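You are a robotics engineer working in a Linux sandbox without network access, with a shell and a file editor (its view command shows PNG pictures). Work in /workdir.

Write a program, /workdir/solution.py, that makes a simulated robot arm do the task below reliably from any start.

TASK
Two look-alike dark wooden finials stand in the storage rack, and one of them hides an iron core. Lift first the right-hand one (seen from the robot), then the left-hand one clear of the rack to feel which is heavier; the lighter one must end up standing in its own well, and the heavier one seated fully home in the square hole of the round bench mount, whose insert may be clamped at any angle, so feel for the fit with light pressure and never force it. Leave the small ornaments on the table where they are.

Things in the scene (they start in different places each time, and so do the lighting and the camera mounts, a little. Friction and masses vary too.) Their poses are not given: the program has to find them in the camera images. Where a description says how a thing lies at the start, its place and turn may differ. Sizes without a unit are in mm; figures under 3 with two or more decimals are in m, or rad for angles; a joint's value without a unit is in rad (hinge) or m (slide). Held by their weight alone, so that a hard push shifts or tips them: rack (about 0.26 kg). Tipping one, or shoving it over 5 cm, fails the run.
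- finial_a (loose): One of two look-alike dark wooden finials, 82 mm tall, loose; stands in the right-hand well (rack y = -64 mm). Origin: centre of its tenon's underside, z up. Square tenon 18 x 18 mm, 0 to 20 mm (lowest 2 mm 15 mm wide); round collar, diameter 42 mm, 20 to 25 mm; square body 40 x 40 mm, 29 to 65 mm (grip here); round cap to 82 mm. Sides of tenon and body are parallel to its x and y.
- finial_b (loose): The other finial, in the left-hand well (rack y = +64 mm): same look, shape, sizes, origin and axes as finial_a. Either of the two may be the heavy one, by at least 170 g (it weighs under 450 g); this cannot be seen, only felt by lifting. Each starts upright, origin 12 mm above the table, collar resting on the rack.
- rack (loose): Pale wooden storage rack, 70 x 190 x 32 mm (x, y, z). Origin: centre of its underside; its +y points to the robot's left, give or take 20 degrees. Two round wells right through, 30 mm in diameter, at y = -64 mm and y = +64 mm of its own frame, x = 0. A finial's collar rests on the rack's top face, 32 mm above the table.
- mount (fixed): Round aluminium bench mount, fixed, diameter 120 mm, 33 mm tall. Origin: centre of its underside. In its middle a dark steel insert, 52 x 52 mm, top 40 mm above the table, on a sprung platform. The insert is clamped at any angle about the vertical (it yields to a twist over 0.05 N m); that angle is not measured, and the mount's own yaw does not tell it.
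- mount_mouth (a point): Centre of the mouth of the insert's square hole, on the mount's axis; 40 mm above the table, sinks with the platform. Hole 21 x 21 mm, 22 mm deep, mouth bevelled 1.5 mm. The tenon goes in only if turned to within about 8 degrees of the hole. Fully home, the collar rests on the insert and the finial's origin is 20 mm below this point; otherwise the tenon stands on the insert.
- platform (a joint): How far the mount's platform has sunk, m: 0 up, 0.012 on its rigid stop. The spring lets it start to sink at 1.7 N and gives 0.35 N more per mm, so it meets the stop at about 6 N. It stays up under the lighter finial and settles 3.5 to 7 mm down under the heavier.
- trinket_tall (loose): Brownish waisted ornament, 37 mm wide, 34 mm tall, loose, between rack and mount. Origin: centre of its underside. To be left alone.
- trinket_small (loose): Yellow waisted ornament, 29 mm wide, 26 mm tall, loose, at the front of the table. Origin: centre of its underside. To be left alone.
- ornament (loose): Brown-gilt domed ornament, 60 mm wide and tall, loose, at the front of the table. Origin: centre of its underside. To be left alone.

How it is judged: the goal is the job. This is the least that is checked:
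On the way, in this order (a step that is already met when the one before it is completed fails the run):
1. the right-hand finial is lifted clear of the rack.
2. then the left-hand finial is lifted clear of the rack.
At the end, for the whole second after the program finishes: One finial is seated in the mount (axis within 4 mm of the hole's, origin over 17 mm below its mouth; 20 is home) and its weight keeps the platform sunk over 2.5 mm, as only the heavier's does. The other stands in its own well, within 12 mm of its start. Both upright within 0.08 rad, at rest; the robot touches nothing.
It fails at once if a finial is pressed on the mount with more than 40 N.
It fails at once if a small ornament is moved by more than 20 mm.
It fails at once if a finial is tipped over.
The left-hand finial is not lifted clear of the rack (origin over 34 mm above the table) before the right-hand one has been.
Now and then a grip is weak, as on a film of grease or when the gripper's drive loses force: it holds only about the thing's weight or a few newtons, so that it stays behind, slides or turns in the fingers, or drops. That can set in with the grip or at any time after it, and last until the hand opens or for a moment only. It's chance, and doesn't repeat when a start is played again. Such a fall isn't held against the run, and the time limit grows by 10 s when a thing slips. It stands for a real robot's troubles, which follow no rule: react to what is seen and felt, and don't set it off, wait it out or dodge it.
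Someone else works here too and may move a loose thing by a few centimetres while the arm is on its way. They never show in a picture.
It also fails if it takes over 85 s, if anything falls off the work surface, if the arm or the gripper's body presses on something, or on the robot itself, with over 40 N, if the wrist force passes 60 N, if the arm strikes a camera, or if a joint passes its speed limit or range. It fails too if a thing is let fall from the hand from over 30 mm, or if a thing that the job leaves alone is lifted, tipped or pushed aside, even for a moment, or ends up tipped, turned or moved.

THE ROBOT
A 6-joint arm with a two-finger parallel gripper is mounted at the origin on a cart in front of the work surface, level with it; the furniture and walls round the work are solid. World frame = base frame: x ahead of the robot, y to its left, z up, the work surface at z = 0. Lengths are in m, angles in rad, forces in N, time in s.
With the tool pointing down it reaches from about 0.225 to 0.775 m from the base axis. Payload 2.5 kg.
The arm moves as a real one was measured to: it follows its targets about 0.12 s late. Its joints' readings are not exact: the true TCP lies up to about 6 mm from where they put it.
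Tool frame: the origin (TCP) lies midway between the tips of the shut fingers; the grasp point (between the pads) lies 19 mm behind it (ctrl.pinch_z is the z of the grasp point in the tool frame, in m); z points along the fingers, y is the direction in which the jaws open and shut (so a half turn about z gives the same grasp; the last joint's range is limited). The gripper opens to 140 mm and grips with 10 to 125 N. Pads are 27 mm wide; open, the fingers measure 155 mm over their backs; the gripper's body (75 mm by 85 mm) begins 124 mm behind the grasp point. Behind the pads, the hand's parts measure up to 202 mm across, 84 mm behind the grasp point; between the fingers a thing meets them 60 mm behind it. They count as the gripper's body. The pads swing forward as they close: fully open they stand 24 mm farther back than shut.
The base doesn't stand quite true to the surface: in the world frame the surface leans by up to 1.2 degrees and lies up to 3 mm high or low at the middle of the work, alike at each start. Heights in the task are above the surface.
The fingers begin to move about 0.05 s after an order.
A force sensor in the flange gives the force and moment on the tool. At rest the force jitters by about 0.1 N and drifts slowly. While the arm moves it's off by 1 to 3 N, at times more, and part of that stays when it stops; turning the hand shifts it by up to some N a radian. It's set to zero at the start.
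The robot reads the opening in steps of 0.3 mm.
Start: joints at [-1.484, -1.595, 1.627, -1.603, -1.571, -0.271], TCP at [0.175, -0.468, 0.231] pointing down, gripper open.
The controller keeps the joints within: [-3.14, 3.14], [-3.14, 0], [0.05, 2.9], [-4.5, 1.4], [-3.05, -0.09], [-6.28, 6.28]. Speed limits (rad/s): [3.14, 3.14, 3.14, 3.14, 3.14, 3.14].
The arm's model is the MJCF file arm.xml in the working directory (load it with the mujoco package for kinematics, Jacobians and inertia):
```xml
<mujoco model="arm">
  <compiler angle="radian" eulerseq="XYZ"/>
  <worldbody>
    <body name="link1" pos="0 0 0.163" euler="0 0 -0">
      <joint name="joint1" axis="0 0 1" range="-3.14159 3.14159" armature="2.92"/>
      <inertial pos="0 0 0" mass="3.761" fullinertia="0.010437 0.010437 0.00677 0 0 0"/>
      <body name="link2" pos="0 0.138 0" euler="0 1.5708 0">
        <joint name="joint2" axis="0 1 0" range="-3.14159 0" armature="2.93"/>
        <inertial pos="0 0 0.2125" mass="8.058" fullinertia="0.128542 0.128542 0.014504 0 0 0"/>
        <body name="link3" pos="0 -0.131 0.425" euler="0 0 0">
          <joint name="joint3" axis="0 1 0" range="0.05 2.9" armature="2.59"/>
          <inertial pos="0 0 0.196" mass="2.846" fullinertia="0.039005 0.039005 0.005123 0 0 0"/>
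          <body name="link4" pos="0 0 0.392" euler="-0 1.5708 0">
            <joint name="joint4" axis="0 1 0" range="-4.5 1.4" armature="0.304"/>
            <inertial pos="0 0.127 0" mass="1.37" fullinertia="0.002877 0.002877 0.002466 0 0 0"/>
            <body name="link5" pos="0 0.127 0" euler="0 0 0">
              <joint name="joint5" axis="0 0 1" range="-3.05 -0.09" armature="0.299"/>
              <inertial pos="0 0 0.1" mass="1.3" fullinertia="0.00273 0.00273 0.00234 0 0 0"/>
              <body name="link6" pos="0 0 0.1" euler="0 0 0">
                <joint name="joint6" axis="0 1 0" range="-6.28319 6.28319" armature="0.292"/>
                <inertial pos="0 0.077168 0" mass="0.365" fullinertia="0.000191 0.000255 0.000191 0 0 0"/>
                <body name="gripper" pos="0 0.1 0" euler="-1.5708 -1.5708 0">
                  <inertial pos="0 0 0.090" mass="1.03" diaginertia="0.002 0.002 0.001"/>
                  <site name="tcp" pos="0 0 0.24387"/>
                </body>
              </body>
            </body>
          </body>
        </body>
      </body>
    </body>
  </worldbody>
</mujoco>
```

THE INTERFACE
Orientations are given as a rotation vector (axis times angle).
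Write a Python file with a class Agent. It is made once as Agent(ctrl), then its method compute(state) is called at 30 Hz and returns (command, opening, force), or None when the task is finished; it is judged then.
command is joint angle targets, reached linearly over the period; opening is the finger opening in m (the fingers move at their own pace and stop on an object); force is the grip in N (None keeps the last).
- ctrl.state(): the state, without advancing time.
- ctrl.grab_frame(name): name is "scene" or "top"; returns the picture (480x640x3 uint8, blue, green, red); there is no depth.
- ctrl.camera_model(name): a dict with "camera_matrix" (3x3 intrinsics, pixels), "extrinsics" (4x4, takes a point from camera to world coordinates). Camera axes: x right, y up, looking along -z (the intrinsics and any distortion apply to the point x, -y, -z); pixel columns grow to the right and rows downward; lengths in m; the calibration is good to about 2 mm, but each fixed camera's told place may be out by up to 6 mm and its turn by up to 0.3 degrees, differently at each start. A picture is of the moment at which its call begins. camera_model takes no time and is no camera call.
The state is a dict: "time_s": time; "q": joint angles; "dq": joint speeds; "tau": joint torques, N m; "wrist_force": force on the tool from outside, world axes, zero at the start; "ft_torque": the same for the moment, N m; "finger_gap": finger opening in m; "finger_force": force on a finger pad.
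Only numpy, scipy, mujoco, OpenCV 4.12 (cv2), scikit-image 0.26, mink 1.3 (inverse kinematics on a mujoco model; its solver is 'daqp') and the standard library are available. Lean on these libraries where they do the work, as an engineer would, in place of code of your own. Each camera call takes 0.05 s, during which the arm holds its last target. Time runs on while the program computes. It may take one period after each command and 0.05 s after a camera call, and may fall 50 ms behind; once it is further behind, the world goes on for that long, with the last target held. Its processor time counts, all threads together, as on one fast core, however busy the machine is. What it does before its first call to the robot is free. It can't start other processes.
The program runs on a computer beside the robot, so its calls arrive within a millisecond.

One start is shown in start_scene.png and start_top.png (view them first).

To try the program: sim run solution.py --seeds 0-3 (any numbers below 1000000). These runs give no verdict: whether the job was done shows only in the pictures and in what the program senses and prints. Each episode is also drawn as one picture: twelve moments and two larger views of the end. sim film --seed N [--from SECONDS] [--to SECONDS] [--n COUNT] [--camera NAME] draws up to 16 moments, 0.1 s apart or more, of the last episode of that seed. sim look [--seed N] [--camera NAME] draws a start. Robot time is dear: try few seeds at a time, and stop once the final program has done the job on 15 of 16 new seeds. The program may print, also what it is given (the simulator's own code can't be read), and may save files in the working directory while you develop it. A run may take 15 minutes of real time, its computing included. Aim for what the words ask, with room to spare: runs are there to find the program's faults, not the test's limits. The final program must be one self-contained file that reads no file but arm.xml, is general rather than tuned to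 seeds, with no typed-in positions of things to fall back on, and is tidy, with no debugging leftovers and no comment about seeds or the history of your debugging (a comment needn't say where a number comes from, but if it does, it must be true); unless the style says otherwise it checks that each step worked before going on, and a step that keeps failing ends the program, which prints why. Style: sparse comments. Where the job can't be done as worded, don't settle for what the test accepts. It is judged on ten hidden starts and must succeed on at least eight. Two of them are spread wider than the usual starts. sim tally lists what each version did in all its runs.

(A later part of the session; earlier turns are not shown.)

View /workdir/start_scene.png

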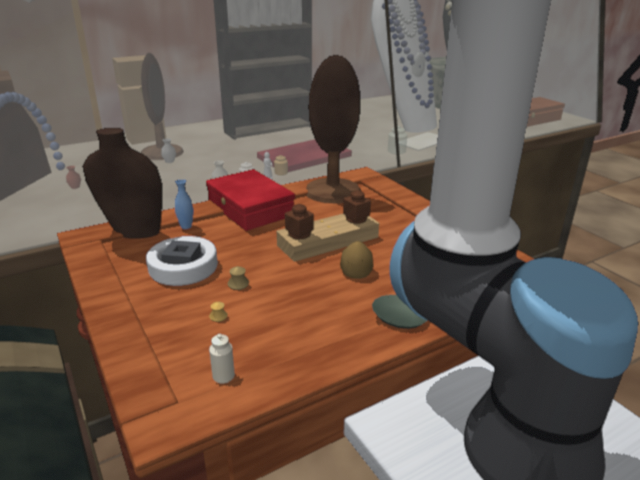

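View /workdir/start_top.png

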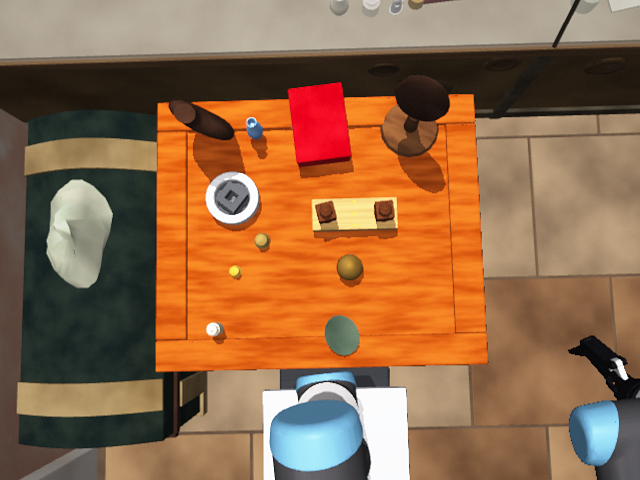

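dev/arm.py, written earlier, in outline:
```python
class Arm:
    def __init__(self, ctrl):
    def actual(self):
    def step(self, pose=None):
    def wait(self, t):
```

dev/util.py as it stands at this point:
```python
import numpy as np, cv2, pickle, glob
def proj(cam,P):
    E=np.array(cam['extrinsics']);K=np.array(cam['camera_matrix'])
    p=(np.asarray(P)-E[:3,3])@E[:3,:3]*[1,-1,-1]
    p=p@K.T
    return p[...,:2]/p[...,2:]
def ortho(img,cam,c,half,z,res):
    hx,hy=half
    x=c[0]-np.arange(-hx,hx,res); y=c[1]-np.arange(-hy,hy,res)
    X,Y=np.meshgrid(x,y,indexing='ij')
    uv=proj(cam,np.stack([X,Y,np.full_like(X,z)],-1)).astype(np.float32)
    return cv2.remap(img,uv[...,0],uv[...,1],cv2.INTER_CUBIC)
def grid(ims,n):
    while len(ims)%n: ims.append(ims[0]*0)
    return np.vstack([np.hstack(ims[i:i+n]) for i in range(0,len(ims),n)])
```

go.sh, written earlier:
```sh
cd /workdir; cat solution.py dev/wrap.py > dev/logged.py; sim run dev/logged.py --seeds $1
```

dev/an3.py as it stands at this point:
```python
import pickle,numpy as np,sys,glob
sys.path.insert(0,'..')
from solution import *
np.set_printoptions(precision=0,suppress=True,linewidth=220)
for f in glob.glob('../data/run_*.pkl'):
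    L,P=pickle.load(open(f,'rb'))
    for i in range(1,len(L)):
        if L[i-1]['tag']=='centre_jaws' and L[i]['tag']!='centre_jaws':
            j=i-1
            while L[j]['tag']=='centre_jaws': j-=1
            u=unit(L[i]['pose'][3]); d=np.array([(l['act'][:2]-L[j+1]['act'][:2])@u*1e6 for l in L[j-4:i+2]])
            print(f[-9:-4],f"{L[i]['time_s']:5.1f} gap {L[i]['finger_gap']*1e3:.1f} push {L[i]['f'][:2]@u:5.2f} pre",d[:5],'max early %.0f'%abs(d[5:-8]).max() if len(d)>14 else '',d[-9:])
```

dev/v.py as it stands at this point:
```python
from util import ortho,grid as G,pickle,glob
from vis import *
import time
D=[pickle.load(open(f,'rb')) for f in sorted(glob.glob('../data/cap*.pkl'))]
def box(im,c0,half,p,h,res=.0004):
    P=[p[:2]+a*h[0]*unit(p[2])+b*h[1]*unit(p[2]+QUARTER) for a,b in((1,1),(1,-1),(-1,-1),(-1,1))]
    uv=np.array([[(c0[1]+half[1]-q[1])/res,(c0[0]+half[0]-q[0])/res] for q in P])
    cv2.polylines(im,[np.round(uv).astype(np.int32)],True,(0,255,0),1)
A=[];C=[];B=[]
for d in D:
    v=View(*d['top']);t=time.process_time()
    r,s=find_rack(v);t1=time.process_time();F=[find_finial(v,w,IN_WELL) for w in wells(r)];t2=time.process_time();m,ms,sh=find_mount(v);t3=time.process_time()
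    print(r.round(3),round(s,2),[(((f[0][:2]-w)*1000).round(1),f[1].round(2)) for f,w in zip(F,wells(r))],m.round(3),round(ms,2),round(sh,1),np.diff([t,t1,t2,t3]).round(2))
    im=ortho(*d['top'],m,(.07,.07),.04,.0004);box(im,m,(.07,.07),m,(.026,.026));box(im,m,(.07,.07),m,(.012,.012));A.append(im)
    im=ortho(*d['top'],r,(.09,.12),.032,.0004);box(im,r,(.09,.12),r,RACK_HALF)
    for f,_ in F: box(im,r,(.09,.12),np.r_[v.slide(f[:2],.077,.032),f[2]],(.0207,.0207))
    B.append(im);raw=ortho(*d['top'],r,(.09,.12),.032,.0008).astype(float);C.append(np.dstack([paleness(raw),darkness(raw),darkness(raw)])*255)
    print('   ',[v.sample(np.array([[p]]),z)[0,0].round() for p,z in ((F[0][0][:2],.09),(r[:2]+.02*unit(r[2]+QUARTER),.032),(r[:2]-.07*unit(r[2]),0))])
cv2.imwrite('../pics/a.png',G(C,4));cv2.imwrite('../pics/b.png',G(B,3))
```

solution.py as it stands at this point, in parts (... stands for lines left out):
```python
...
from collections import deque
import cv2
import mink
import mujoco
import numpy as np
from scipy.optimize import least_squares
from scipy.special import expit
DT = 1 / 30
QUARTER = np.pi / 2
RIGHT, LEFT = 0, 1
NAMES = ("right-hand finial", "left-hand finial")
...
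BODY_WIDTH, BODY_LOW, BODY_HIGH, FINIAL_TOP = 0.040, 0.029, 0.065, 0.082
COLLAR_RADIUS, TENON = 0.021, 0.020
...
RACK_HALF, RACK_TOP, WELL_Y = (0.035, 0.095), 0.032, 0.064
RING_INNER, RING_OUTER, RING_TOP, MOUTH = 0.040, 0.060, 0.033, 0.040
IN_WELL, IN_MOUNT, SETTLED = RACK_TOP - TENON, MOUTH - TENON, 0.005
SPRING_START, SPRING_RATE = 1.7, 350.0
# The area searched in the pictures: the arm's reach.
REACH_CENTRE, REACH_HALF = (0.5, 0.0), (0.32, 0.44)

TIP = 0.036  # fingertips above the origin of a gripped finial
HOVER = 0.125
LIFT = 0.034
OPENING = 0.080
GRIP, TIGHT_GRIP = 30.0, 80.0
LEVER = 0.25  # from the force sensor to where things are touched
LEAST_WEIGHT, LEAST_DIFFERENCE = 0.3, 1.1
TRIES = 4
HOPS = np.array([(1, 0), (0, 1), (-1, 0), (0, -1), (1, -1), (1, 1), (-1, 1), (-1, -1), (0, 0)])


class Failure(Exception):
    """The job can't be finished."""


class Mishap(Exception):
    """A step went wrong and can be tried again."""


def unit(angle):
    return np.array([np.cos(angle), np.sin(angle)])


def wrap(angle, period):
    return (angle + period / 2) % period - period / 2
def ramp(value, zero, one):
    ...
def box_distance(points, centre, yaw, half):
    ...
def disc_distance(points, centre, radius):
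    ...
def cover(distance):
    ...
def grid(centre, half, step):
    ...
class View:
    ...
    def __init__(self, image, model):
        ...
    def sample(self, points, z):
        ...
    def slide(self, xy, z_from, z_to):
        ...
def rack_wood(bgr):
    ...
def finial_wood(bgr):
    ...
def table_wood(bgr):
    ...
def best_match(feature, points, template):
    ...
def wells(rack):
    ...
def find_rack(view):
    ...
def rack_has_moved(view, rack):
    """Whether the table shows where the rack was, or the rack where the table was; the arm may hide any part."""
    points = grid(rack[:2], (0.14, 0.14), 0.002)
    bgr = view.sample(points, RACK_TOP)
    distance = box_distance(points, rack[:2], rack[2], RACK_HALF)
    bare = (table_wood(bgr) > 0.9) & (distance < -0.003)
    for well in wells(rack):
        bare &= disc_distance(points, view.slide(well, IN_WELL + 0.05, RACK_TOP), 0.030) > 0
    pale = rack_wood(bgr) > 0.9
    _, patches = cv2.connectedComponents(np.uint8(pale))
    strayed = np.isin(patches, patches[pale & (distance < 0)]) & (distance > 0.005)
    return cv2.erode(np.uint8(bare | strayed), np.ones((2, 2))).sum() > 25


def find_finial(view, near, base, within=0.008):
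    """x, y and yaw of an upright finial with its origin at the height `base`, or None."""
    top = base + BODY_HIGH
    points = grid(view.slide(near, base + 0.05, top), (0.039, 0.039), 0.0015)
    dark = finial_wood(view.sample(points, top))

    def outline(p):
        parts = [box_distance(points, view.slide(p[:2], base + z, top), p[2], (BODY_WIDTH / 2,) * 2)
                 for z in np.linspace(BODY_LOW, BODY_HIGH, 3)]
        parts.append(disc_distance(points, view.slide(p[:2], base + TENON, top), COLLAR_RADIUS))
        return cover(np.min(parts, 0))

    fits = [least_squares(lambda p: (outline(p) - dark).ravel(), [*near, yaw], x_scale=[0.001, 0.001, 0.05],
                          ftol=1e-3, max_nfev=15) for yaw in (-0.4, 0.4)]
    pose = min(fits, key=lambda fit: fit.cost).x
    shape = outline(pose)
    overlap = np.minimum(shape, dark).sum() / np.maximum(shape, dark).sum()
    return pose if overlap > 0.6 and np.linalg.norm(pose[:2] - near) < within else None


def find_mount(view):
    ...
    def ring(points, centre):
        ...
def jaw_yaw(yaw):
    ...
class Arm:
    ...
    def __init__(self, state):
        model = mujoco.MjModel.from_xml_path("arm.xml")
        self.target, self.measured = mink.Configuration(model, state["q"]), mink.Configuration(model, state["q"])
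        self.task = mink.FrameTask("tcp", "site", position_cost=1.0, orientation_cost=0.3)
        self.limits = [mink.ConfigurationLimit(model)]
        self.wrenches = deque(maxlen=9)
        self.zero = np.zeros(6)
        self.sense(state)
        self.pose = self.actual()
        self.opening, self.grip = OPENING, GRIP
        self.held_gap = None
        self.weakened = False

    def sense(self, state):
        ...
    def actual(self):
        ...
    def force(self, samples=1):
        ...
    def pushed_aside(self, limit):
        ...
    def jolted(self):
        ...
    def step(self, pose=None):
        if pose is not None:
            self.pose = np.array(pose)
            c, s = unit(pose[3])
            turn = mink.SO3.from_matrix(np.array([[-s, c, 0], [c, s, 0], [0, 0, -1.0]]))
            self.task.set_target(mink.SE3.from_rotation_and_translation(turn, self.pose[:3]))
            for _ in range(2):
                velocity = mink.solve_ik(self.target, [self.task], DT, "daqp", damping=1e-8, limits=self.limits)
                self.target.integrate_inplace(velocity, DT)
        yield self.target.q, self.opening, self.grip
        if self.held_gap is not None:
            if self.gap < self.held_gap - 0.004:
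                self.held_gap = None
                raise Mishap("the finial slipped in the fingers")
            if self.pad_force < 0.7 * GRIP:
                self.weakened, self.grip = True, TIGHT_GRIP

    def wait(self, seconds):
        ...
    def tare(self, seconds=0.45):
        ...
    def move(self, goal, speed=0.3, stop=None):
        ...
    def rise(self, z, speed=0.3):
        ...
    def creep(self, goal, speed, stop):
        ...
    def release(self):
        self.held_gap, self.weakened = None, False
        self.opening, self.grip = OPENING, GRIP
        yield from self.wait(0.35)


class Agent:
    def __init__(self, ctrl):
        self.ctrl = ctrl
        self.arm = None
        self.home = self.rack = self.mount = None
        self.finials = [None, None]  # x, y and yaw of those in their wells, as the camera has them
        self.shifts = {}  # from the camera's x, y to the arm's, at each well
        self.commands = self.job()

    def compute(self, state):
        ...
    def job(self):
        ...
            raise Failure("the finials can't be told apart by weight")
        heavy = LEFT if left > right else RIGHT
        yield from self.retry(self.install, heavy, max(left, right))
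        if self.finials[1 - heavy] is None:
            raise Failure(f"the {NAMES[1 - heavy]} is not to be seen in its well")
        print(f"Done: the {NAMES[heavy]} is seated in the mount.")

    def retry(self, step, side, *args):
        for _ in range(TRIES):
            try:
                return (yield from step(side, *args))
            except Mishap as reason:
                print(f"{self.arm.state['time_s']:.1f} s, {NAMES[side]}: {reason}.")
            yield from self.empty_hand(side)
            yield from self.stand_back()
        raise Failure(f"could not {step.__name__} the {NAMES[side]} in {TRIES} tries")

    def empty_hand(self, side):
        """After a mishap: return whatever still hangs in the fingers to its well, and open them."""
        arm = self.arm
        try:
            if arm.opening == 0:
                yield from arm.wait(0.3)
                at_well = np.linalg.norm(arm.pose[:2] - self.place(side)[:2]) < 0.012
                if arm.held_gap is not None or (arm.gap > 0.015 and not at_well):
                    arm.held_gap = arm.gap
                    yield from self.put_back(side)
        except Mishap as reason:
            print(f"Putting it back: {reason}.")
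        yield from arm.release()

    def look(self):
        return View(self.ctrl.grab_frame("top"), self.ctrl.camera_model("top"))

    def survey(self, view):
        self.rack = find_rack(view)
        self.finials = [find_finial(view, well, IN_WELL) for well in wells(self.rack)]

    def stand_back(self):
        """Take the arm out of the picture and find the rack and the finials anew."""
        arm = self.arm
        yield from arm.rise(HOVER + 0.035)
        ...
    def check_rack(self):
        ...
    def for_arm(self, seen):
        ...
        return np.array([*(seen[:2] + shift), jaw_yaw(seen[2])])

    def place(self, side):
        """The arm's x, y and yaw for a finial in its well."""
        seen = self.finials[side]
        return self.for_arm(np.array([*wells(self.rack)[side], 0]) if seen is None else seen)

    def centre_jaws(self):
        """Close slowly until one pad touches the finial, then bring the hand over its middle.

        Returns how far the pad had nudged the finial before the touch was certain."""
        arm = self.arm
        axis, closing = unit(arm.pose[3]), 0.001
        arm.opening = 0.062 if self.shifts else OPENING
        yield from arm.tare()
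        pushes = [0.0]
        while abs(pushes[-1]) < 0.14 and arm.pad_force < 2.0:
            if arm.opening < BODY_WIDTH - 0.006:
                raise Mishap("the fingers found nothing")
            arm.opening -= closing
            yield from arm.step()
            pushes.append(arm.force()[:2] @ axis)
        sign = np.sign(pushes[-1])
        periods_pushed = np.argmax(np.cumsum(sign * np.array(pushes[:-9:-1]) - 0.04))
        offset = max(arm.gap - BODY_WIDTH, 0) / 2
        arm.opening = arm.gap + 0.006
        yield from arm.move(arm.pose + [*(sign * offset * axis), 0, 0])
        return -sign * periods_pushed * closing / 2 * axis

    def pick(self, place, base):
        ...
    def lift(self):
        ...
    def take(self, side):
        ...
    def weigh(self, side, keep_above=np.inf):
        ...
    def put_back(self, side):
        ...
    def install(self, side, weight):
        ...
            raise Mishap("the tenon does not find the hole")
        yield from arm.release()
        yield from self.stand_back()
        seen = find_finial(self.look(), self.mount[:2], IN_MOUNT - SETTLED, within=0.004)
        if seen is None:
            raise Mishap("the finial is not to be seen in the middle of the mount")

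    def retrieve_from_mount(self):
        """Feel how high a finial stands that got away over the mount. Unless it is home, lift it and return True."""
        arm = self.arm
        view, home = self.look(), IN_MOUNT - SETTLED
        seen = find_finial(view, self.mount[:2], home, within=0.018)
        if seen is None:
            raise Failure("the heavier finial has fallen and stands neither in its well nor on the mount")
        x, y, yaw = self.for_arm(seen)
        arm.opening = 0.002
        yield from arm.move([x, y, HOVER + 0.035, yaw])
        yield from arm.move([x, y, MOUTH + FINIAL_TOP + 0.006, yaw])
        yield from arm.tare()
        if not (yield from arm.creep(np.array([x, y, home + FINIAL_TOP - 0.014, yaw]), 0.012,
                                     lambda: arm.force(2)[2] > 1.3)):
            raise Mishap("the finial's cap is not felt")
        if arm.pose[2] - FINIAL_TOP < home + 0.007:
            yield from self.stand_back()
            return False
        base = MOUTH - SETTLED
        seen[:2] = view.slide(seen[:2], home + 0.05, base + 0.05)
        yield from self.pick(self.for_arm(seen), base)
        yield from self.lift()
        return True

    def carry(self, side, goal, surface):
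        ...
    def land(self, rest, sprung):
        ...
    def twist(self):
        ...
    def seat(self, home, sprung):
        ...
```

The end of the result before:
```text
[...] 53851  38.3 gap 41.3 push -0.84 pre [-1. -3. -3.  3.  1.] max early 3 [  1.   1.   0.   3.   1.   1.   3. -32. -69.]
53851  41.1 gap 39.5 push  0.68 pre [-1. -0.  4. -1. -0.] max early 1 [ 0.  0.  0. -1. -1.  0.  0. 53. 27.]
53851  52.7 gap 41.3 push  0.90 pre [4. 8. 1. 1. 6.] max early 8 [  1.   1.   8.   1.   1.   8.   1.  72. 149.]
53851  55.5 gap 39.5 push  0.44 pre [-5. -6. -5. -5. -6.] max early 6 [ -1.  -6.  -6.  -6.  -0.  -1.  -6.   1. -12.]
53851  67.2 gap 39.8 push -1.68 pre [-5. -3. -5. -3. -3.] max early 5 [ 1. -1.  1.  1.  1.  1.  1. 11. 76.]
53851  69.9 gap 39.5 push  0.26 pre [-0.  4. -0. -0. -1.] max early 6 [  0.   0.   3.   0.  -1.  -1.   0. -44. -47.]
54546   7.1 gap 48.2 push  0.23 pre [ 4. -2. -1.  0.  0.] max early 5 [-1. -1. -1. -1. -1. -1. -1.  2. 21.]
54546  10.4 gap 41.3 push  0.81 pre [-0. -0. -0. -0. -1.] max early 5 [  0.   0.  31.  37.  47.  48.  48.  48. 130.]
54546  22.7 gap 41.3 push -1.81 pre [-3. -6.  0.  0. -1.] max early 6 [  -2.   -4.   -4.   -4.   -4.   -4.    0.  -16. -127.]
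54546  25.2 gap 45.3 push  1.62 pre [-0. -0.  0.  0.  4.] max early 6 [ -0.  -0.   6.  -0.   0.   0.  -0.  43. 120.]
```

```bash
cd /workdir; python - <<'E'
s=open('solution.py').read()
def sub(a,b):
    global s
    assert s.count(a)==1,a
    s=s.replace(a,b)
def between(a,b,new):
    global s
    i=s.index(a); j=s.index(b,i) if b else len(s)
    s=s[:i]+new+s[j:]
sub("OPENING = 0.080\nGRIP, TIGHT_GRIP = 30.0, 80.0\n","OPENING, GRIP = 0.080, 45.0\n")
sub("TRIES = 4\n","TRIES = 5\n")
between("HOPS = ","\n\nclass Failure",'''RING_OF_HOPS = np.array([(1, 0), (1, 1), (0, 1), (-1, 1), (-1, 0), (-1, -1), (0, -1), (1, -1)])
''')
sub('''def unit(angle):''','''class Slip(Mishap):
    """The grip did not hold."""


def unit(angle):''')
sub("self.opening, self.grip = OPENING, GRIP\n        self.held_gap = None\n        self.weakened = False","self.opening = OPENING\n        self.held_gap = None\n        self.weakened = False")
sub("self.opening, self.grip = OPENING, GRIP\n        yield","self.opening = OPENING\n        yield")
sub("yield self.target.q, self.opening, self.grip","yield self.target.q, self.opening, GRIP")
sub('''raise Mishap("the finial slipped in the fingers")
            if self.pad_force < 0.7 * GRIP:
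                self.weakened, self.grip = True, TIGHT_GRIP
''','''raise Slip("the finial slipped in the fingers")
            self.weakened |= self.pad_force < 0.6 * GRIP
''')
between("    def retry(","    def look(",'''    def retry(self, step, side, *args):
        for _ in range(TRIES):
            try:
                return (yield from step(side, *args))
            except Mishap as reason:
                print(f"{self.arm.state['time_s']:.1f} s, {NAMES[side]}: {reason}.")
                left_in_well = isinstance(reason, Slip) and self.is_at(self.place(side))
            yield from self.empty_hand(side)
            if not left_in_well:
                yield from self.stand_back()
        raise Failure(f"could not {step.__name__} the {NAMES[side]} in {TRIES} tries")

    def empty_hand(self, side):
        """After a mishap: return whatever still hangs in the fingers to its well, and open them."""
        arm = self.arm
        try:
            if arm.opening == 0:
                yield from arm.wait(0.25)
                if arm.held_gap is not None or (arm.gap > 0.015 and not self.is_at(self.place(side))):
                    arm.held_gap = arm.gap
                    yield from self.put_back(side)
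        except Mishap as reason:
            print(f"Putting it back: {reason}.")
        yield from arm.release()

    def is_at(self, place):
        """Whether the hand is down over a place."""
        return np.linalg.norm(self.arm.pose[:2] - place[:2]) < 0.008 and self.arm.pose[2] < HOVER - 0.02

''')
between("    def centre_jaws(","    def retrieve_from_mount(",'''    def centre_jaws(self, clearance):
        """Close slowly until one pad touches the finial, then bring the hand over its middle.

        The touch shows first, and most surely, in how the arm gives way."""
        arm = self.arm
        axis = unit(arm.pose[3])
        arm.opening = BODY_WIDTH + 2 * clearance
        yield from arm.wait(0.3)
        readings = []
        for _ in range(5):
            yield from arm.step()
            readings.append(arm.actual()[:2] @ axis)
        give = 0.0
        while abs(give) < 18e-6 and arm.pad_force < 2.0:
            if arm.opening < BODY_WIDTH - 0.006:
                raise Mishap("the fingers found nothing")
            arm.opening -= 0.03 * DT
            yield from arm.step()
            give = arm.actual()[:2] @ axis - np.mean(readings)
        offset = max(arm.gap + 0.0006 - BODY_WIDTH, 0) / 2
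        arm.opening = arm.gap + 0.004
        yield from arm.move(arm.pose + [*(np.sign(give) * offset * axis), 0, 0])
        arm.opening = BODY_WIDTH + 0.006

    def lower_hand(self, z):
        arm = self.arm
        yield from arm.tare(0.3)
        if (yield from arm.creep(np.array([*arm.pose[:2], z, arm.pose[3]]), 0.025,
                                 lambda: arm.force()[2] > 4.5 or arm.pushed_aside(1.2))):
            raise Mishap("a finger met something on the way down")
        self.check_rack()

    def approach(self, place, base):
        """Bring the open hand around an upright finial and centre it by touch, in both directions."""
        arm = self.arm
        xy, yaw = place[:2], place[2]
        across = yaw - np.copysign(QUARTER, yaw + QUARTER)
        hover = HOVER + base - IN_WELL
        clearance = 0.011 if self.shifts else (OPENING - BODY_WIDTH) / 2
        yield from arm.rise(hover)
        arm.opening = OPENING
        yield from arm.move([*xy, hover, across])
        self.check_rack()
        yield from arm.move([*xy, base + FINIAL_TOP + 0.006, across])
        yield from self.lower_hand(base + TIP)
        yield from self.centre_jaws(clearance)
        # A light squeeze brings back a finial that the touch has nudged.
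        yield from arm.wait(0.1)
        arm.opening = BODY_WIDTH - 0.0005
        yield from arm.wait(0.2)
        arm.opening = OPENING
        yield from arm.wait(0.15)
        if (yield from arm.move([*arm.pose[:3], yaw], stop=arm.jolted)):
            raise Mishap("the hand met something as it turned")
        yield from self.centre_jaws(clearance)

    def lift(self):
        """Grip the finial between the fingers, lift it clear and return its weight."""
        arm = self.arm
        yield from arm.tare()
        arm.opening = 0.0
        yield from arm.wait(0.3)
        if abs(arm.gap - BODY_WIDTH) > 0.004:
            raise Mishap("the fingers did not close on the finial's body")
        arm.held_gap = arm.gap
        if not (yield from arm.move(arm.pose + [0, 0, LIFT, 0], 0.03, stop=lambda: arm.weakened)):
            yield from arm.wait(0.5)
        weight = -arm.force(9)[2]
        if arm.weakened or weight < LEAST_WEIGHT:
            raise Slip("the grip is weak")
        return weight

    def take(self, side):
        """Lift a finial out of its well and return its weight."""
        seen = self.finials[side]
        if seen is None:
            raise Failure(f"the {NAMES[side]} is not to be seen in its well")
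        if self.is_at(self.place(side)):
            yield from self.lower_hand(IN_WELL + TIP)
            yield from self.centre_jaws(0.009)
        else:
            yield from self.approach(self.place(side), IN_WELL)
            self.shifts[side] = self.arm.pose[:2] - seen[:2]
        return (yield from self.lift())

    def weigh(self, side, keep_above=np.inf):
        """Weigh a finial and put it back, unless it is heavier than `keep_above`."""
        weight = yield from self.take(side)
        if weight <= keep_above:
            slid = yield from self.put_back(side)
            if slid is None or LIFT - slid < TENON + 0.005:
                raise Slip("the finial slid in the grip and may not have cleared the rack")
        return weight

    def put_back(self, side):
        """Lower the finial into its well and let go.

        Returns how far it had slid down in the grip, or None if it was not felt to land."""
        arm = self.arm
        if rack_has_moved(self.look(), self.rack):
            yield from self.stand_back()
        if not self.is_at(self.place(side)):
            yield from self.carry(side, self.place(side), RACK_TOP)
        centre, rest = arm.pose[:2], IN_WELL + TIP
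        yield from arm.tare(0.3)
        for hop in RING_OF_HOPS:
            z = yield from self.land(rest - 0.003, sprung=False)
            if z is None or z < rest + 0.014:
                break
            if (yield from self.hop(z, centre + 0.007 * hop)):
                z = yield from self.land(rest - 0.003, sprung=False)
                break
        else:
            raise Failure(f"the {NAMES[side]} does not go back into its well")
        yield from arm.release()
        return None if z is None else z - rest

    def install(self, side, weight):
        arm = self.arm
        if arm.held_gap is None:
            if self.finials[side] is None:
                if not (yield from self.retrieve_from_mount()):
                    return
            elif (yield from self.take(side)) < weight - 1.5:
                raise Slip("the hand does not feel the finial's whole weight")
        yield from self.carry(side, self.for_arm(self.mount), MOUTH)
        yield from self.seat()
        yield from arm.release()
        yield from self.stand_back()
        if find_finial(self.look(), self.mount[:2], IN_MOUNT - SETTLED, within=0.0045) is None:
            raise Mishap("the finial is not to be seen in the middle of the mount")

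''')
sub("yield from self.pick(self.for_arm(seen), base)","yield from self.approach(self.for_arm(seen), base)")
between("    def land(",None,'''    def land(self, lowest, sprung):
        """Lower the finial until it bears lightly on something, giving way to sideways pushes.

        Returns the TCP's height at which it began to bear, or None if the TCP got down to `lowest`."""
        arm = self.arm
        press, speed = (2.8, 0.018) if sprung else (1.8, 0.015)
        calm = bearing = 0
        while calm < 6 and bearing < 45:
            force = arm.force(2)
            sideways = np.linalg.norm(force[:2])
            pose = arm.pose.copy()
            if force[2] > 7.0:
                pose[2] = max(pose[2], arm.actual()[2])
            elif force[2] < press:
                pose[2] -= DT * (0.004 if bearing or pose[2] < lowest + 0.005 else speed)
            if sideways > 0.25:
                pose[:2] += DT * force[:2] / sideways * min(0.0015 * sideways, 0.003)
            if force[2] > press:
                bearing += 1
                calm += sideways < 0.5 or not sprung
            elif force[2] < 0.55 * press:
                calm = bearing = 0
            if pose[2] < lowest:
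                return None
            yield from arm.step(pose)
        sunk = np.clip((arm.force(4)[2] - SPRING_START) / SPRING_RATE, 0, 0.012) if sprung else 0.0
        return arm.actual()[2] + sunk

    def hop(self, z, xy):
        """Rise a little above `z` and move aside. Returns True, back at the start, if a hole's wall is in the way."""
        arm = self.arm
        yield from arm.rise(z + 0.007)
        yield from arm.tare()
        start = arm.pose
        walled_in = yield from arm.creep(np.array([*xy, *start[2:]]), 0.008, lambda: arm.pushed_aside(0.6))
        if walled_in:
            yield from arm.move(start)
        yield from arm.wait(0.15)
        return walled_in

    def unloaded(self):
        """Whether the platform has sprung up around the tenon."""
        return self.arm.force(3)[2] < 1.1

    def slide(self, direction, length):
        """Slide the tenon over the insert. Where a wall stops it, go back to about the hole's middle.

        Returns True if it met a wall or went in."""
        arm = self.arm
        step = np.array([*direction, 0, 0])
        if not (yield from arm.creep(arm.pose + length * step, 0.007,
                                     lambda: self.unloaded() or arm.force()[:2] @ direction < -WALL_FORCE)):
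            return False
        if not self.unloaded():
            yield from arm.creep(arm.pose - 0.0024 * step, 0.007, self.unloaded)
        return True

    def feel_for_hole(self):
        """Slide in a square spiral until the tenon's narrow tip is caught, then centre it the other way too."""
        yaw = self.arm.pose[3]
        for leg in range(9):
            if (yield from self.slide(unit(yaw + leg * QUARTER), 0.0045 * (leg // 2 + 1))):
                for turn in (1, 2):
                    if not self.unloaded():
                        yield from self.slide(unit(yaw + (leg + turn) * QUARTER), 0.008)
                return
        raise Mishap("the tenon does not find the hole")

    def twist(self):
        """Turn the tenon, its tip in the hole, through up to a quarter turn until it goes in."""
        arm = self.arm
        start = arm.pose
        for angle in (0.3, -QUARTER / 2, QUARTER / 2):
            goal = start + [0, 0, 0, angle]
            if (yield from arm.creep(goal, 0.01, self.unloaded)):
                yield from arm.move(arm.pose + [0, 0, 0, np.clip(goal[3] - arm.pose[3], -0.06, 0.06)])
                return

    def seat(self):
        """Lower the tenon into the mount's hole, feeling for the fit, until the collar bears on the insert."""
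        arm = self.arm
        home = IN_MOUNT + TIP

        def land():
            z = yield from self.land(home - 0.018, sprung=True)
            if z is None:
                raise Mishap("the finial was not felt to land")
            return z

        yield from arm.tare()
        first = yield from land()
        if first < home + 0.009:
            return
        yield from self.feel_for_hole()
        z = yield from land()
        if z < first - 0.012:
            return
        # Either it was home already and hangs low in the grip, or only its tip is in.
        centre = arm.pose[:2]
        walled_in = yield from self.hop(z, centre + 0.0045 * unit(arm.pose[3]))
        if not walled_in:
            yield from arm.move([*centre, *arm.pose[2:]])
        yield from arm.tare()
        z = yield from land()
        if not walled_in and z > first - 0.012:
            yield from self.twist()
            yield from arm.wait(0.2)
            if (yield from land()) > first - 0.012:
                raise Mishap("the tenon does not go into the hole")
''')
sub("LEAST_WEIGHT, LEAST","WALL_FORCE = 3.2\nLEAST_WEIGHT, LEAST")
open('solution.py','w').write(s)
w=open('dev/wrap.py').read()
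w=w.replace("'twist',","'twist','slide','hop',")
open('dev/wrap.py','w').write(w)
E
rm data/run_*; time sh dev/go.sh 8-9; sh dev/go.sh 5
```

```text
seed 8: ran (63.62 s, 0.23 s of it while the program computed)
  peaks (forces smoothed over 0.04 s; joint_speed as a share of its limit): {'wrist_N': 6.81, 'joint_speed': 0.73}
  printed:
    ID 53851 mount [ 0.5385 -0.1404  1.4137] rack [0.476 0.114 0.06 ]
      14.1 take (0,) 3.98 [482.5  49.6  82. ] {0: [2.2, 0.2]}
      17.3 land  48.29 [482.1  49.7  48.3] 
      29.1 take (1,) 1.31 [475. 178.  82.] {0: [2.2, 0.2], 1: [2.7, 0.7]}
      32.3 land  48.28 [474.6 178.   48.2] 
    Weights: right 3.98 N, left 1.31 N.
       pad 42.61 23.9 gap 39.2
    42.6 s, right-hand finial: the grip is weak.
       pad 42.64 7.7 gap 39.8
       pad 42.67 3.1 gap 40.0
      44.1 land  None [482.3  49.7  45. ] 
       pad 47.48 17.3 gap 39.5
    47.5 s, right-hand finial: the grip is weak.
       pad 47.51 13.3 gap 39.5
      48.9 land  None [482.2  49.7  45.1] 
      53.9 take (0,) 3.51 [482.2  49.8  82. ] {0: [1.8, 0.3], 1: [2.7, 0.7]}
      55.3 carry  None [ 540.6 -140.   108. ] 
      58.1 land  75.17 [ 540.4 -139.8   69. ] 
      58.3 slide  True [ 540.2 -140.1   68.8] 
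      59.5 land  58.27 [ 540.  -140.1   51.4] 
    Done: the right-hand finial is seated in the mount.
seed 9: ran (37.63 s, 0.19 s of it while the program computed)
  peaks (forces smoothed over 0.04 s; joint_speed as a share of its limit): {'wrist_N': 6.92, 'joint_speed': 0.73}
  printed:
    ID 58698 mount [0.587  0.1882 0.3142] rack [ 0.451 -0.057 -0.029]
      12.2 take (0,) 1.46 [ 443.6 -125.9   82. ] {0: [-5.3, -5.1]}
      15.4 land  48.28 [ 443.3 -125.7   48.2] 
      27.9 take (1,) 3.98 [446.8   2.   82. ] {0: [-5.3, -5.1], 1: [-6.1, -4.3]}
    Weights: right 1.46 N, left 3.98 N.
      29.4 carry  None [581.2 183.6 108. ] 
      33.1 land  58.0 [581.  183.6  52.8] 
    Done: the left-hand finial is seated in the mount.
seed 8 drawn, picture: /workdir/pics/film_26_8.png
seed 9 drawn, picture: /workdir/pics/film_26_9.png
2 run
seed 5: ran (54.38 s, 0.13 s of it while the program computed)
  peaks (forces smoothed over 0.04 s; joint_speed as a share of its limit): {'wrist_N': 6.33, 'joint_speed': 0.72}
  printed:
    ID 57796 mount [0.578  0.1485 0.3316] rack [ 0.464 -0.152 -0.364]
      12.4 take (0,) 3.89 [ 444.3 -215.7   82. ] {0: [2.0, -4.1]}
      15.5 land  48.27 [ 443.9 -215.4   48.3] 
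      27.2 take (1,) 0.89 [489.2 -96.1  82. ] {0: [2.0, -4.1], 1: [2.9, -3.4]}
      30.4 land  48.31 [488.9 -95.9  48.2] 
    Weights: right 3.89 N, left 0.89 N.
      42.2 take (0,) 4.15 [ 443.7 -215.4   82. ] {0: [1.5, -3.8], 1: [2.9, -3.4]}
      45.2 carry  None [580.4 144.9 108. ] 
      48.0 land  76.17 [580.2 144.9  71.4] 
      48.8 slide  True [579.6 146.1  71.1] 
      50.0 land  60.17 [579.8 146.3  54.3] 
    Done: the right-hand finial is seated in the mount.
seed 5 drawn, picture: /workdir/pics/film_27_5.png
1 run

real	1m31.041s
user	0m0.033s
sys	0m0.008s
```

```bash
cd /workdir; sed -i 's/if first < home + 0.009:/if first < home + 0.007:/' solution.py
cat > dev/inject.py <<'E'

_B=Agent
class Agent(_B):
    def job(self):
        global IN_MOUNT
        self.home=self.arm.pose; v=self.look(); self.mount=find_mount(v); self.survey(v)
        k=int(self.mount[0]*1e3); self.true=self.mount.copy(); self.case={557:'pos',498:'ang',577:'low',578:'low',486:'drop'}[k]; print(self.case); self.once=True
        yield from self.retry(self.install,0,3.0)
        print('done')
    def for_arm(self,seen):
        p=super().for_arm(seen)
        if seen is self.mount:
            if self.case=='pos': p=p+[.005,-.006,0]
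            if self.case=='ang': p=p+[.002,0,-.42]
            if self.case=='drop' and self.once: p=p+[.007,.002,0]
        return p
    def lift(self):
        if self.case=='low': yield from self.arm.move(self.arm.pose+[0,0,.014,0])
        return (yield from super().lift())
    def feel_for_hole(self):
        if self.case=='drop' and self.once:
            self.once=False
            yield from self.arm.release()
            raise Slip('injected')
        yield from super().feel_for_hole()
E
cat solution.py dev/wrap.py dev/inject.py > dev/inj.py; sim run dev/inj.py --seeds 0,3,5,7
```

```text
seed 0: ran (32.5 s, 0.12 s of it while the program computed)
  peaks (forces smoothed over 0.04 s; joint_speed as a share of its limit): {'wrist_N': 5.63, 'joint_speed': 0.72}
  printed:
    pos
    ID 55758 mount [ 0.5576 -0.1713  0.8901] rack [ 0.487  0.158 -0.436]
       pad 11.68 29.5 gap 39.0
       pad 11.72 23.9 gap 39.2
    11.8 s, right-hand finial: the grip is weak.
      12.9 land  47.17 [457.3  98.1  46.9] 
      17.8 take (0,) 4.18 [457.4  98.1  82. ] {0: [-2.6, -1.4]}
       pad 18.68 39.3 gap 38.4
       pad 18.72 50.2 gap 37.9
      19.6 carry  None [ 560.  -178.7  108. ] 
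      22.0 land  84.09 [ 559.9 -178.6   78. ] 
      22.8 slide  False [ 557.1 -182.1   78. ] 
      23.6 slide  False [ 560.5 -184.9   78. ] 
      25.0 slide  False [ 566.2 -177.9   78. ] 
      26.4 slide  False [ 559.2 -172.3   78. ] 
      27.1 slide  True [ 556.6 -175.1   77.7] 
      28.5 land  63.49 [ 556.5 -175.    57.3] 
    done
seed 3: ran (30.74 s, 0.16 s of it while the program computed)
  peaks (forces smoothed over 0.04 s; joint_speed as a share of its limit): {'wrist_N': 6.64, 'joint_speed': 0.72}
  printed:
    ang
    ID 49808 mount [0.4981 0.0861 0.6283] rack [ 0.506 -0.113  0.42 ]
      12.7 take (0,) 3.27 [ 532.1 -169.9   82. ] {0: [-0.4, 2.6]}
      15.2 carry  None [499.6  88.6 108. ] 
      18.1 land  73.91 [499.4  88.7  69.3] 
      18.9 slide  True [499.1  90.   69.3] 
      19.8 slide  True [498.   89.8  69.2] 
      20.4 slide  True [498.7  87.6  69.3] 
      21.0 land  73.3 [499.   88.3  68.7] 
      22.5 hop  False [499.9  83.9  80.3] 
      24.0 land  74.99 [499.   88.5  68.9] 
      25.0 twist  None [498.9  88.6  68.8] 
      26.4 land  56.09 [499.2  89.   51.4] 
    done
seed 5: ran (24.21 s, 0.12 s of it while the program computed)
  peaks (forces smoothed over 0.04 s; joint_speed as a share of its limit): {'wrist_N': 6.62, 'joint_speed': 0.72}
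  printed:
    low
    ID 57796 mount [0.578  0.1485 0.3316] rack [ 0.464 -0.152 -0.364]
      12.6 take (0,) 3.85 [ 444.3 -215.7   96. ] {0: [2.0, -4.1]}
      15.6 carry  None [580.  144.4 108. ] 
      17.6 land  89.58 [579.8 144.4  85.8] 
      18.3 slide  True [579.1 146.3  85.7] 
      18.6 slide  True [579.9 146.6  85.5] 
      19.9 land  73.26 [580.  146.7  68.1] 
    done
seed 7: ran (31.27 s, 0.09 s of it while the program computed)
  peaks (forces smoothed over 0.04 s; joint_speed as a share of its limit): {'wrist_N': 14.19, 'joint_speed': 0.72}
  printed:
    drop
    ID 48615 mount [0.4862 0.047  0.2618] rack [ 0.436 -0.145 -0.029]
       pad 13.51 23.7 gap 39.2
       pad 13.54 51.7 gap 37.9
    13.7 s, right-hand finial: the grip is weak.
      16.7 land  51.11 [ 431.3 -211.9   51.1] 
      21.7 take (0,) 3.58 [ 431.3 -211.9   82. ] {0: [-2.9, -3.1]}
      24.1 carry  None [490.3  45.9 108. ] 
      26.8 land  76.58 [490.1  46.   72. ] 
    27.2 s, right-hand finial: injected.
    Giving up: the heavier finial has fallen and stands neither in its well nor on the mount.
seed 0 drawn, picture: /workdir/pics/film_31_0.png
seed 3 drawn, picture: /workdir/pics/film_31_3.png
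seed 5 drawn, picture: /workdir/pics/film_31_5.png
seed 7 drawn, picture: /workdir/pics/film_31_7.png
4 run
```

```bash
cd /workdir/dev; cat > an4.py <<'E'
import pickle,numpy as np,sys,glob
sys.path.insert(0,'..')
from solution import *
from util import ortho,grid as G
ims=[]
for f in (48615,55758,49808,57796):
    L,P=pickle.load(open(f'../data/run_{f}.pkl','rb'));m=find_mount(View(*P[0]['top']))
    im=ortho(*P[-1]['top'],m,(.08,.08),.06,.0004);ims+=[im,np.uint8(np.dstack([finial_wood(im.astype(float))]*3)*255)]
cv2.imwrite('../pics/a.png',G(ims,4))
E
python an4.py
```

View /workdir/pics/a.png

View /workdir/pics/film_31_7.png

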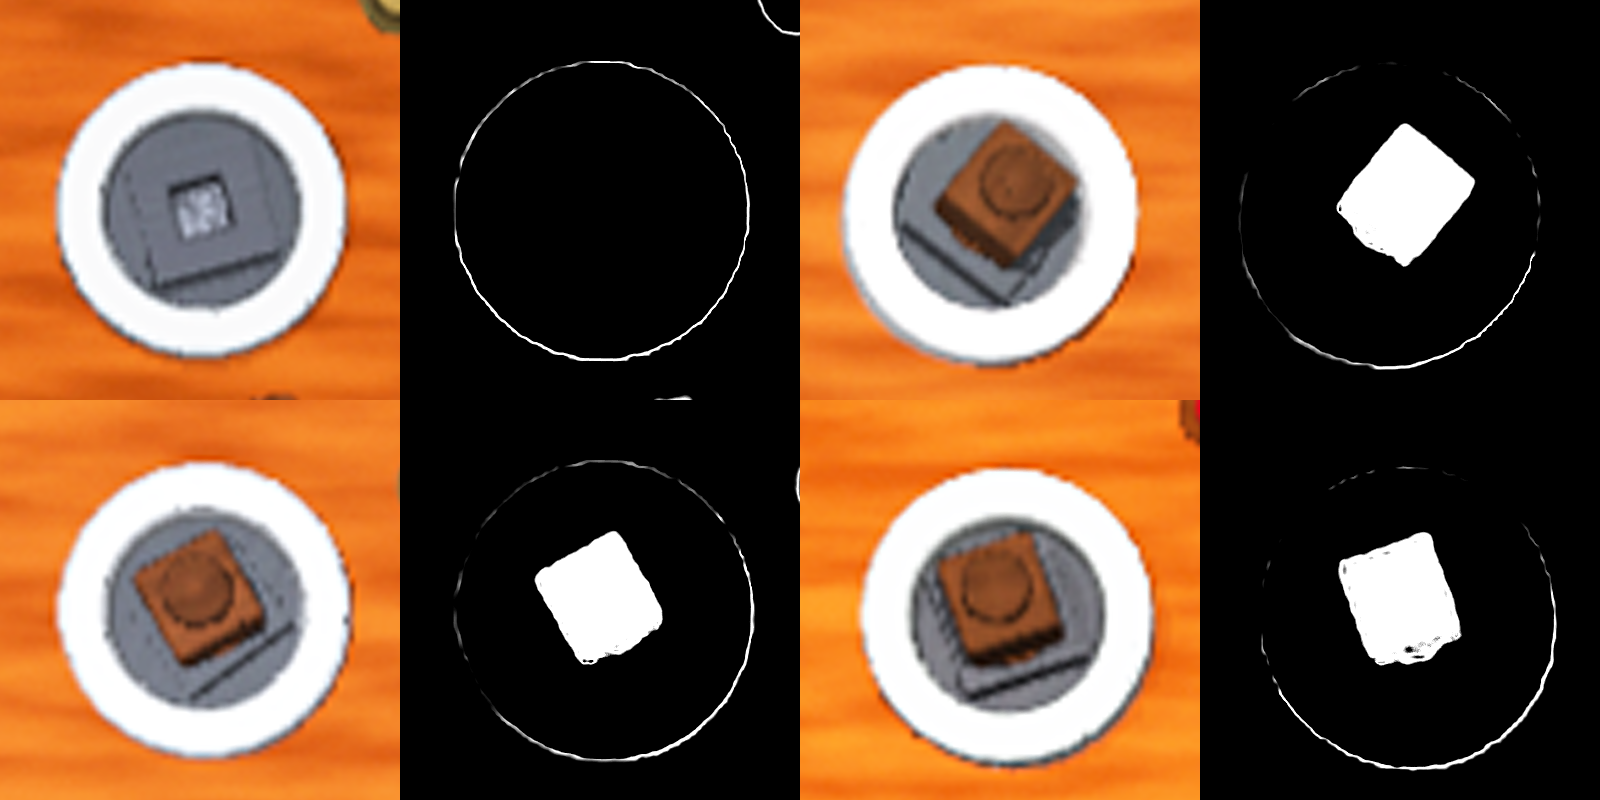

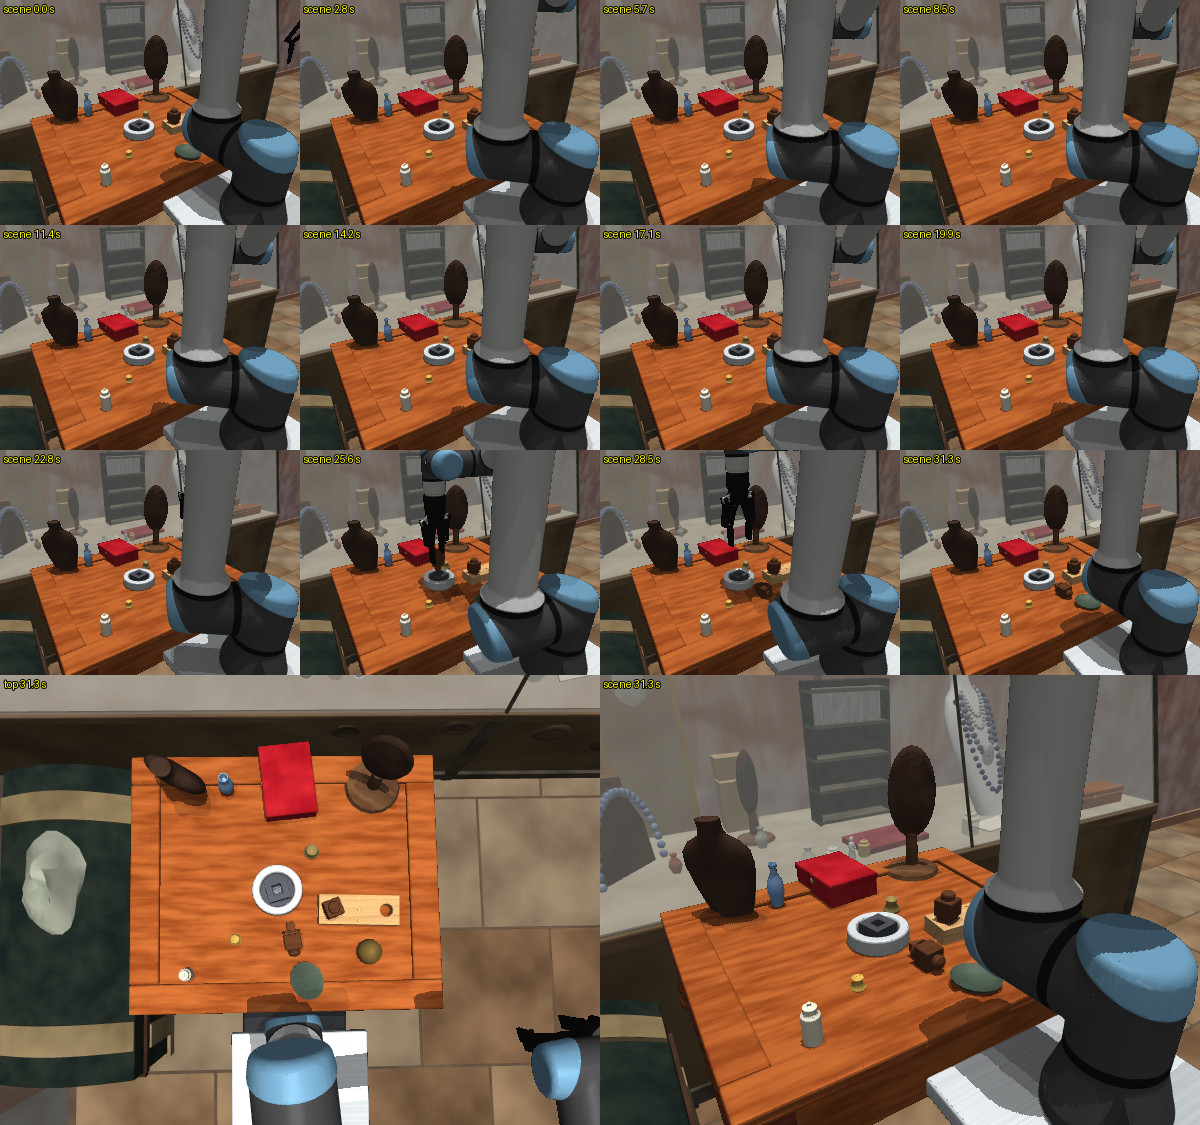

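```bash
cd /workdir; python - <<'E'
s=open('solution.py').read()
def sub(a,b):
    global s
    assert s.count(a)==1,a
    s=s.replace(a,b)
def between(a,b,new):
    global s
    i=s.index(a); j=s.index(b,i) if b else len(s)
    s=s[:i]+new+s[j:]
sub('''        self.commands = self.job()''','''        self.put_down = set()  # finials that stand just where the arm has put them
        self.commands = self.job()''')
sub('''        self.rack = find_rack(view)
''','''        self.put_down.clear()
        self.rack = find_rack(view)
''')
sub('''            if arm.opening == 0:
                yield from arm.wait(0.25)''','''            if arm.opening == 0 and arm.pose[2] > IN_WELL + TIP + 0.005:
                yield from arm.wait(0.25)''')
between("    def approach(","    def lift(",'''    def approach(self, place, base, both_ways=True):
        """Bring the open hand around an upright finial and centre it by touch."""
        arm = self.arm
        xy, yaw = place[:2], place[2]
        first_yaw = yaw - np.copysign(QUARTER, yaw + QUARTER) if both_ways else yaw
        hover = HOVER + base - IN_WELL
        clearance = 0.011 if self.shifts else (OPENING - BODY_WIDTH) / 2
        yield from arm.rise(hover)
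        arm.opening = OPENING
        yield from arm.move([*xy, hover, first_yaw])
        self.check_rack()
        yield from arm.move([*xy, base + FINIAL_TOP + 0.006, first_yaw])
        yield from self.lower_hand(base + TIP)
        yield from self.centre_jaws(clearance)
        if both_ways:
            # A light squeeze brings back a finial that the touch has nudged.
            yield from arm.wait(0.1)
            arm.opening = BODY_WIDTH - 0.0005
            yield from arm.wait(0.2)
            arm.opening = OPENING
            yield from arm.wait(0.15)
            if (yield from arm.move([*arm.pose[:3], yaw], stop=arm.jolted)):
                raise Mishap("the hand met something as it turned")
            yield from self.centre_jaws(clearance)

''')
sub('''            yield from self.centre_jaws(0.009)
        else:''','''            yield from self.centre_jaws(0.009)
        elif side in self.put_down:
            yield from self.approach(self.place(side), IN_WELL, both_ways=False)
        else:''')
sub('''may not have cleared the rack")
''','''may not have cleared the rack")
            self.put_down.add(side)
''')
open('solution.py','w').write(s)
E
cd dev; cat > an5.py <<'E'
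import pickle,numpy as np,sys,glob,re
src=open('../solution.py').read()
src=src.replace("return cv2.erode(np.uint8(bare | strayed), np.ones((2, 2))).sum() > 25","return int(cv2.erode(np.uint8(bare | strayed), np.ones((2, 2))).sum())")
src=src.replace("return pose if overlap","OV.append(overlap);return pose if overlap")
OV=[];exec(src)
for f in glob.glob('../data/run_*.pkl'):
    L,P=pickle.load(open(f,'rb'));print(f)
    for p in P[1:]:
        l=[l for l in L if l['time_s']>=p['t']][0]
        if np.linalg.norm(l['pose'][:2]-L[0]['pose'][:2])<.01: continue
        v=View(*p['top']);r=p['rack']
        print(f"  {p['t']:.1f} z {l['pose'][2]*1e3:.0f} true {rack_has_moved(v,r)}",[rack_has_moved(v,r+[*(.02*unit(r[2]+a)),0]) for a in np.arange(8)*np.pi/4])
for f in sorted(glob.glob('../data/cap*.pkl')):
    d=pickle.load(open(f,'rb'));out=[]
    for g in ([1,1,1],[.7,.7,.7],[1.2,1.2,1.2],[1.15,1,.9],[.85,1,1.1]):
        v=View(np.clip(d['top'][0]*np.array(g),0,255),d['top'][1]);OV.clear()
        try:
            r=find_rack(v);F=[find_finial(v,w,IN_WELL) for w in wells(r)];m=find_mount(v)
            if g==[1,1,1]: m0=m;r0=r
            out.append(f"{min(OV):.2f}/{np.linalg.norm(r[:2]-r0[:2])*1e3:.1f}/{np.linalg.norm(m[:2]-m0[:2])*1e3:.1f}/{np.degrees(wrap(m[2]-m0[2],QUARTER)):.0f}/{rack_has_moved(v,r)}")
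        except Failure as e: out.append(str(e))
    print(out)
E
python an5.py
```

```text
../data/run_49808.pkl
  1.8 z 125 true 0 [420, 269, 63, 345, 460, 376, 181, 310]
  4.7 z 48 true 0 [411, 266, 62, 326, 417, 360, 181, 294]
../data/run_48615.pkl
  2.9 z 125 true 0 [386, 276, 66, 306, 383, 286, 143, 323]
  5.8 z 48 true 0 [412, 283, 66, 309, 391, 294, 143, 319]
  13.9 z 82 true 0 [377, 277, 65, 316, 402, 294, 144, 287]
  17.9 z 48 true 0 [392, 278, 66, 313, 401, 295, 145, 316]
../data/run_57796.pkl
  1.5 z 125 true 0 [297, 264, 49, 272, 398, 294, 103, 217]
  4.4 z 48 true 0 [313, 230, 49, 248, 313, 242, 105, 211]
../data/run_58698.pkl
  1.6 z 125 true 0 [443, 334, 50, 363, 462, 381, 171, 334]
  4.5 z 48 true 0 [429, 326, 50, 357, 449, 374, 171, 335]
  12.2 z 82 true 0 [491, 346, 50, 391, 507, 413, 173, 368]
  18.0 z 125 true 0 [430, 218, 114, 289, 345, 272, 37, 290]
  20.9 z 48 true 0 [488, 271, 116, 370, 479, 357, 37, 340]
../data/run_55758.pkl
  2.2 z 125 true 0 [226, 129, 22, 166, 114, 95, 102, 174]
  5.2 z 48 true 0 [266, 180, 22, 206, 158, 115, 100, 206]
  12.0 z 48 true 0 [252, 184, 22, 216, 162, 120, 103, 214]
  14.0 z 48 true 0 [249, 181, 22, 211, 161, 116, 101, 195]
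../data/run_53851.pkl
  3.1 z 125 true 0 [335, 249, 36, 269, 317, 289, 139, 260]
  6.0 z 48 true 0 [393, 280, 36, 311, 391, 339, 158, 308]
  14.1 z 82 true 0 [363, 262, 36, 288, 349, 304, 130, 262]
  19.2 z 125 true 0 [284, 202, 55, 136, 158, 121, 12, 166]
  22.1 z 48 true 0 [281, 182, 50, 178, 208, 150, 12, 169]
  29.1 z 82 true 0 [177, 118, 52, 156, 190, 139, 12, 131]
  34.2 z 125 true 0 [302, 226, 36, 243, 270, 267, 137, 232]
  37.2 z 48 true 0 [385, 277, 36, 304, 371, 327, 147, 303]
  42.9 z 48 true 0 [370, 275, 36, 303, 366, 318, 140, 273]
  45.3 z 48 true 0 [356, 258, 36, 302, 363, 313, 125, 256]
  47.8 z 48 true 0 [373, 275, 36, 306, 366, 320, 138, 271]
  50.2 z 48 true 0 [355, 254, 36, 305, 363, 315, 124, 255]
['0.80/0.0/0.0/0/0', '0.75/0.0/0.0/0/0', '0.79/0.2/0.1/0/0', 'the rack is not to be seen', '0.73/0.9/0.0/0/0']
['0.80/0.0/0.0/0/0', '0.75/0.0/0.0/0/0', '0.79/0.2/0.1/0/0', '0.68/1.3/0.0/0/0', '0.75/1.1/0.0/0/0']
['0.83/0.0/0.0/0/0', '0.73/0.0/0.0/0/0', '0.83/0.1/0.3/0/0', '0.65/0.8/0.2/0/0', '0.82/0.5/0.0/0/0']
['0.81/0.0/0.0/0/0', '0.77/0.0/0.0/0/0', 'the rack is not to be seen', 'the rack is not to be seen', '0.83/0.4/0.0/0/0']
['0.80/0.0/0.0/0/0', '0.78/0.0/0.0/0/0', 'the rack is not to be seen', 'the rack is not to be seen', '0.65/0.4/0.0/0/0']
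['0.83/0.0/0.0/0/0', '0.79/0.0/0.0/0/0', '0.72/0.1/0.1/0/0', 'the rack is not to be seen', '0.73/0.4/0.0/0/0']
['0.81/0.0/0.0/0/0', '0.78/0.0/0.0/0/0', '0.80/0.1/0.0/0/0', '0.70/0.8/0.0/0/0', '0.70/0.7/0.0/0/0']
['0.80/0.0/0.0/0/0', '0.77/0.0/0.0/0/0', '0.82/0.2/0.0/0/0', '0.74/0.7/0.0/0/0', '0.67/0.5/0.0/0/0']
['0.79/0.0/0.0/0/0', '0.80/0.0/0.0/0/0', 'the rack is not to be seen', 'the rack is not to be seen', '0.38/0.2/0.0/0/0']
['0.85/0.0/0.0/0/0', '0.80/0.0/0.0/0/0', '0.83/0.4/0.1/0/0', 'the rack is not to be seen', '0.68/0.4/0.0/0/0']
['0.80/0.0/0.0/0/0', '0.77/0.0/0.0/0/0', '0.80/0.1/0.1/0/0', 'the rack is not to be seen', '0.78/2.3/0.0/0/0']
['0.86/0.0/0.0/0/0', '0.68/0.0/0.0/0/0', '0.84/0.3/0.1/0/0', '0.67/0.2/0.1/0/0', '0.59/0.2/0.0/0/0']
```

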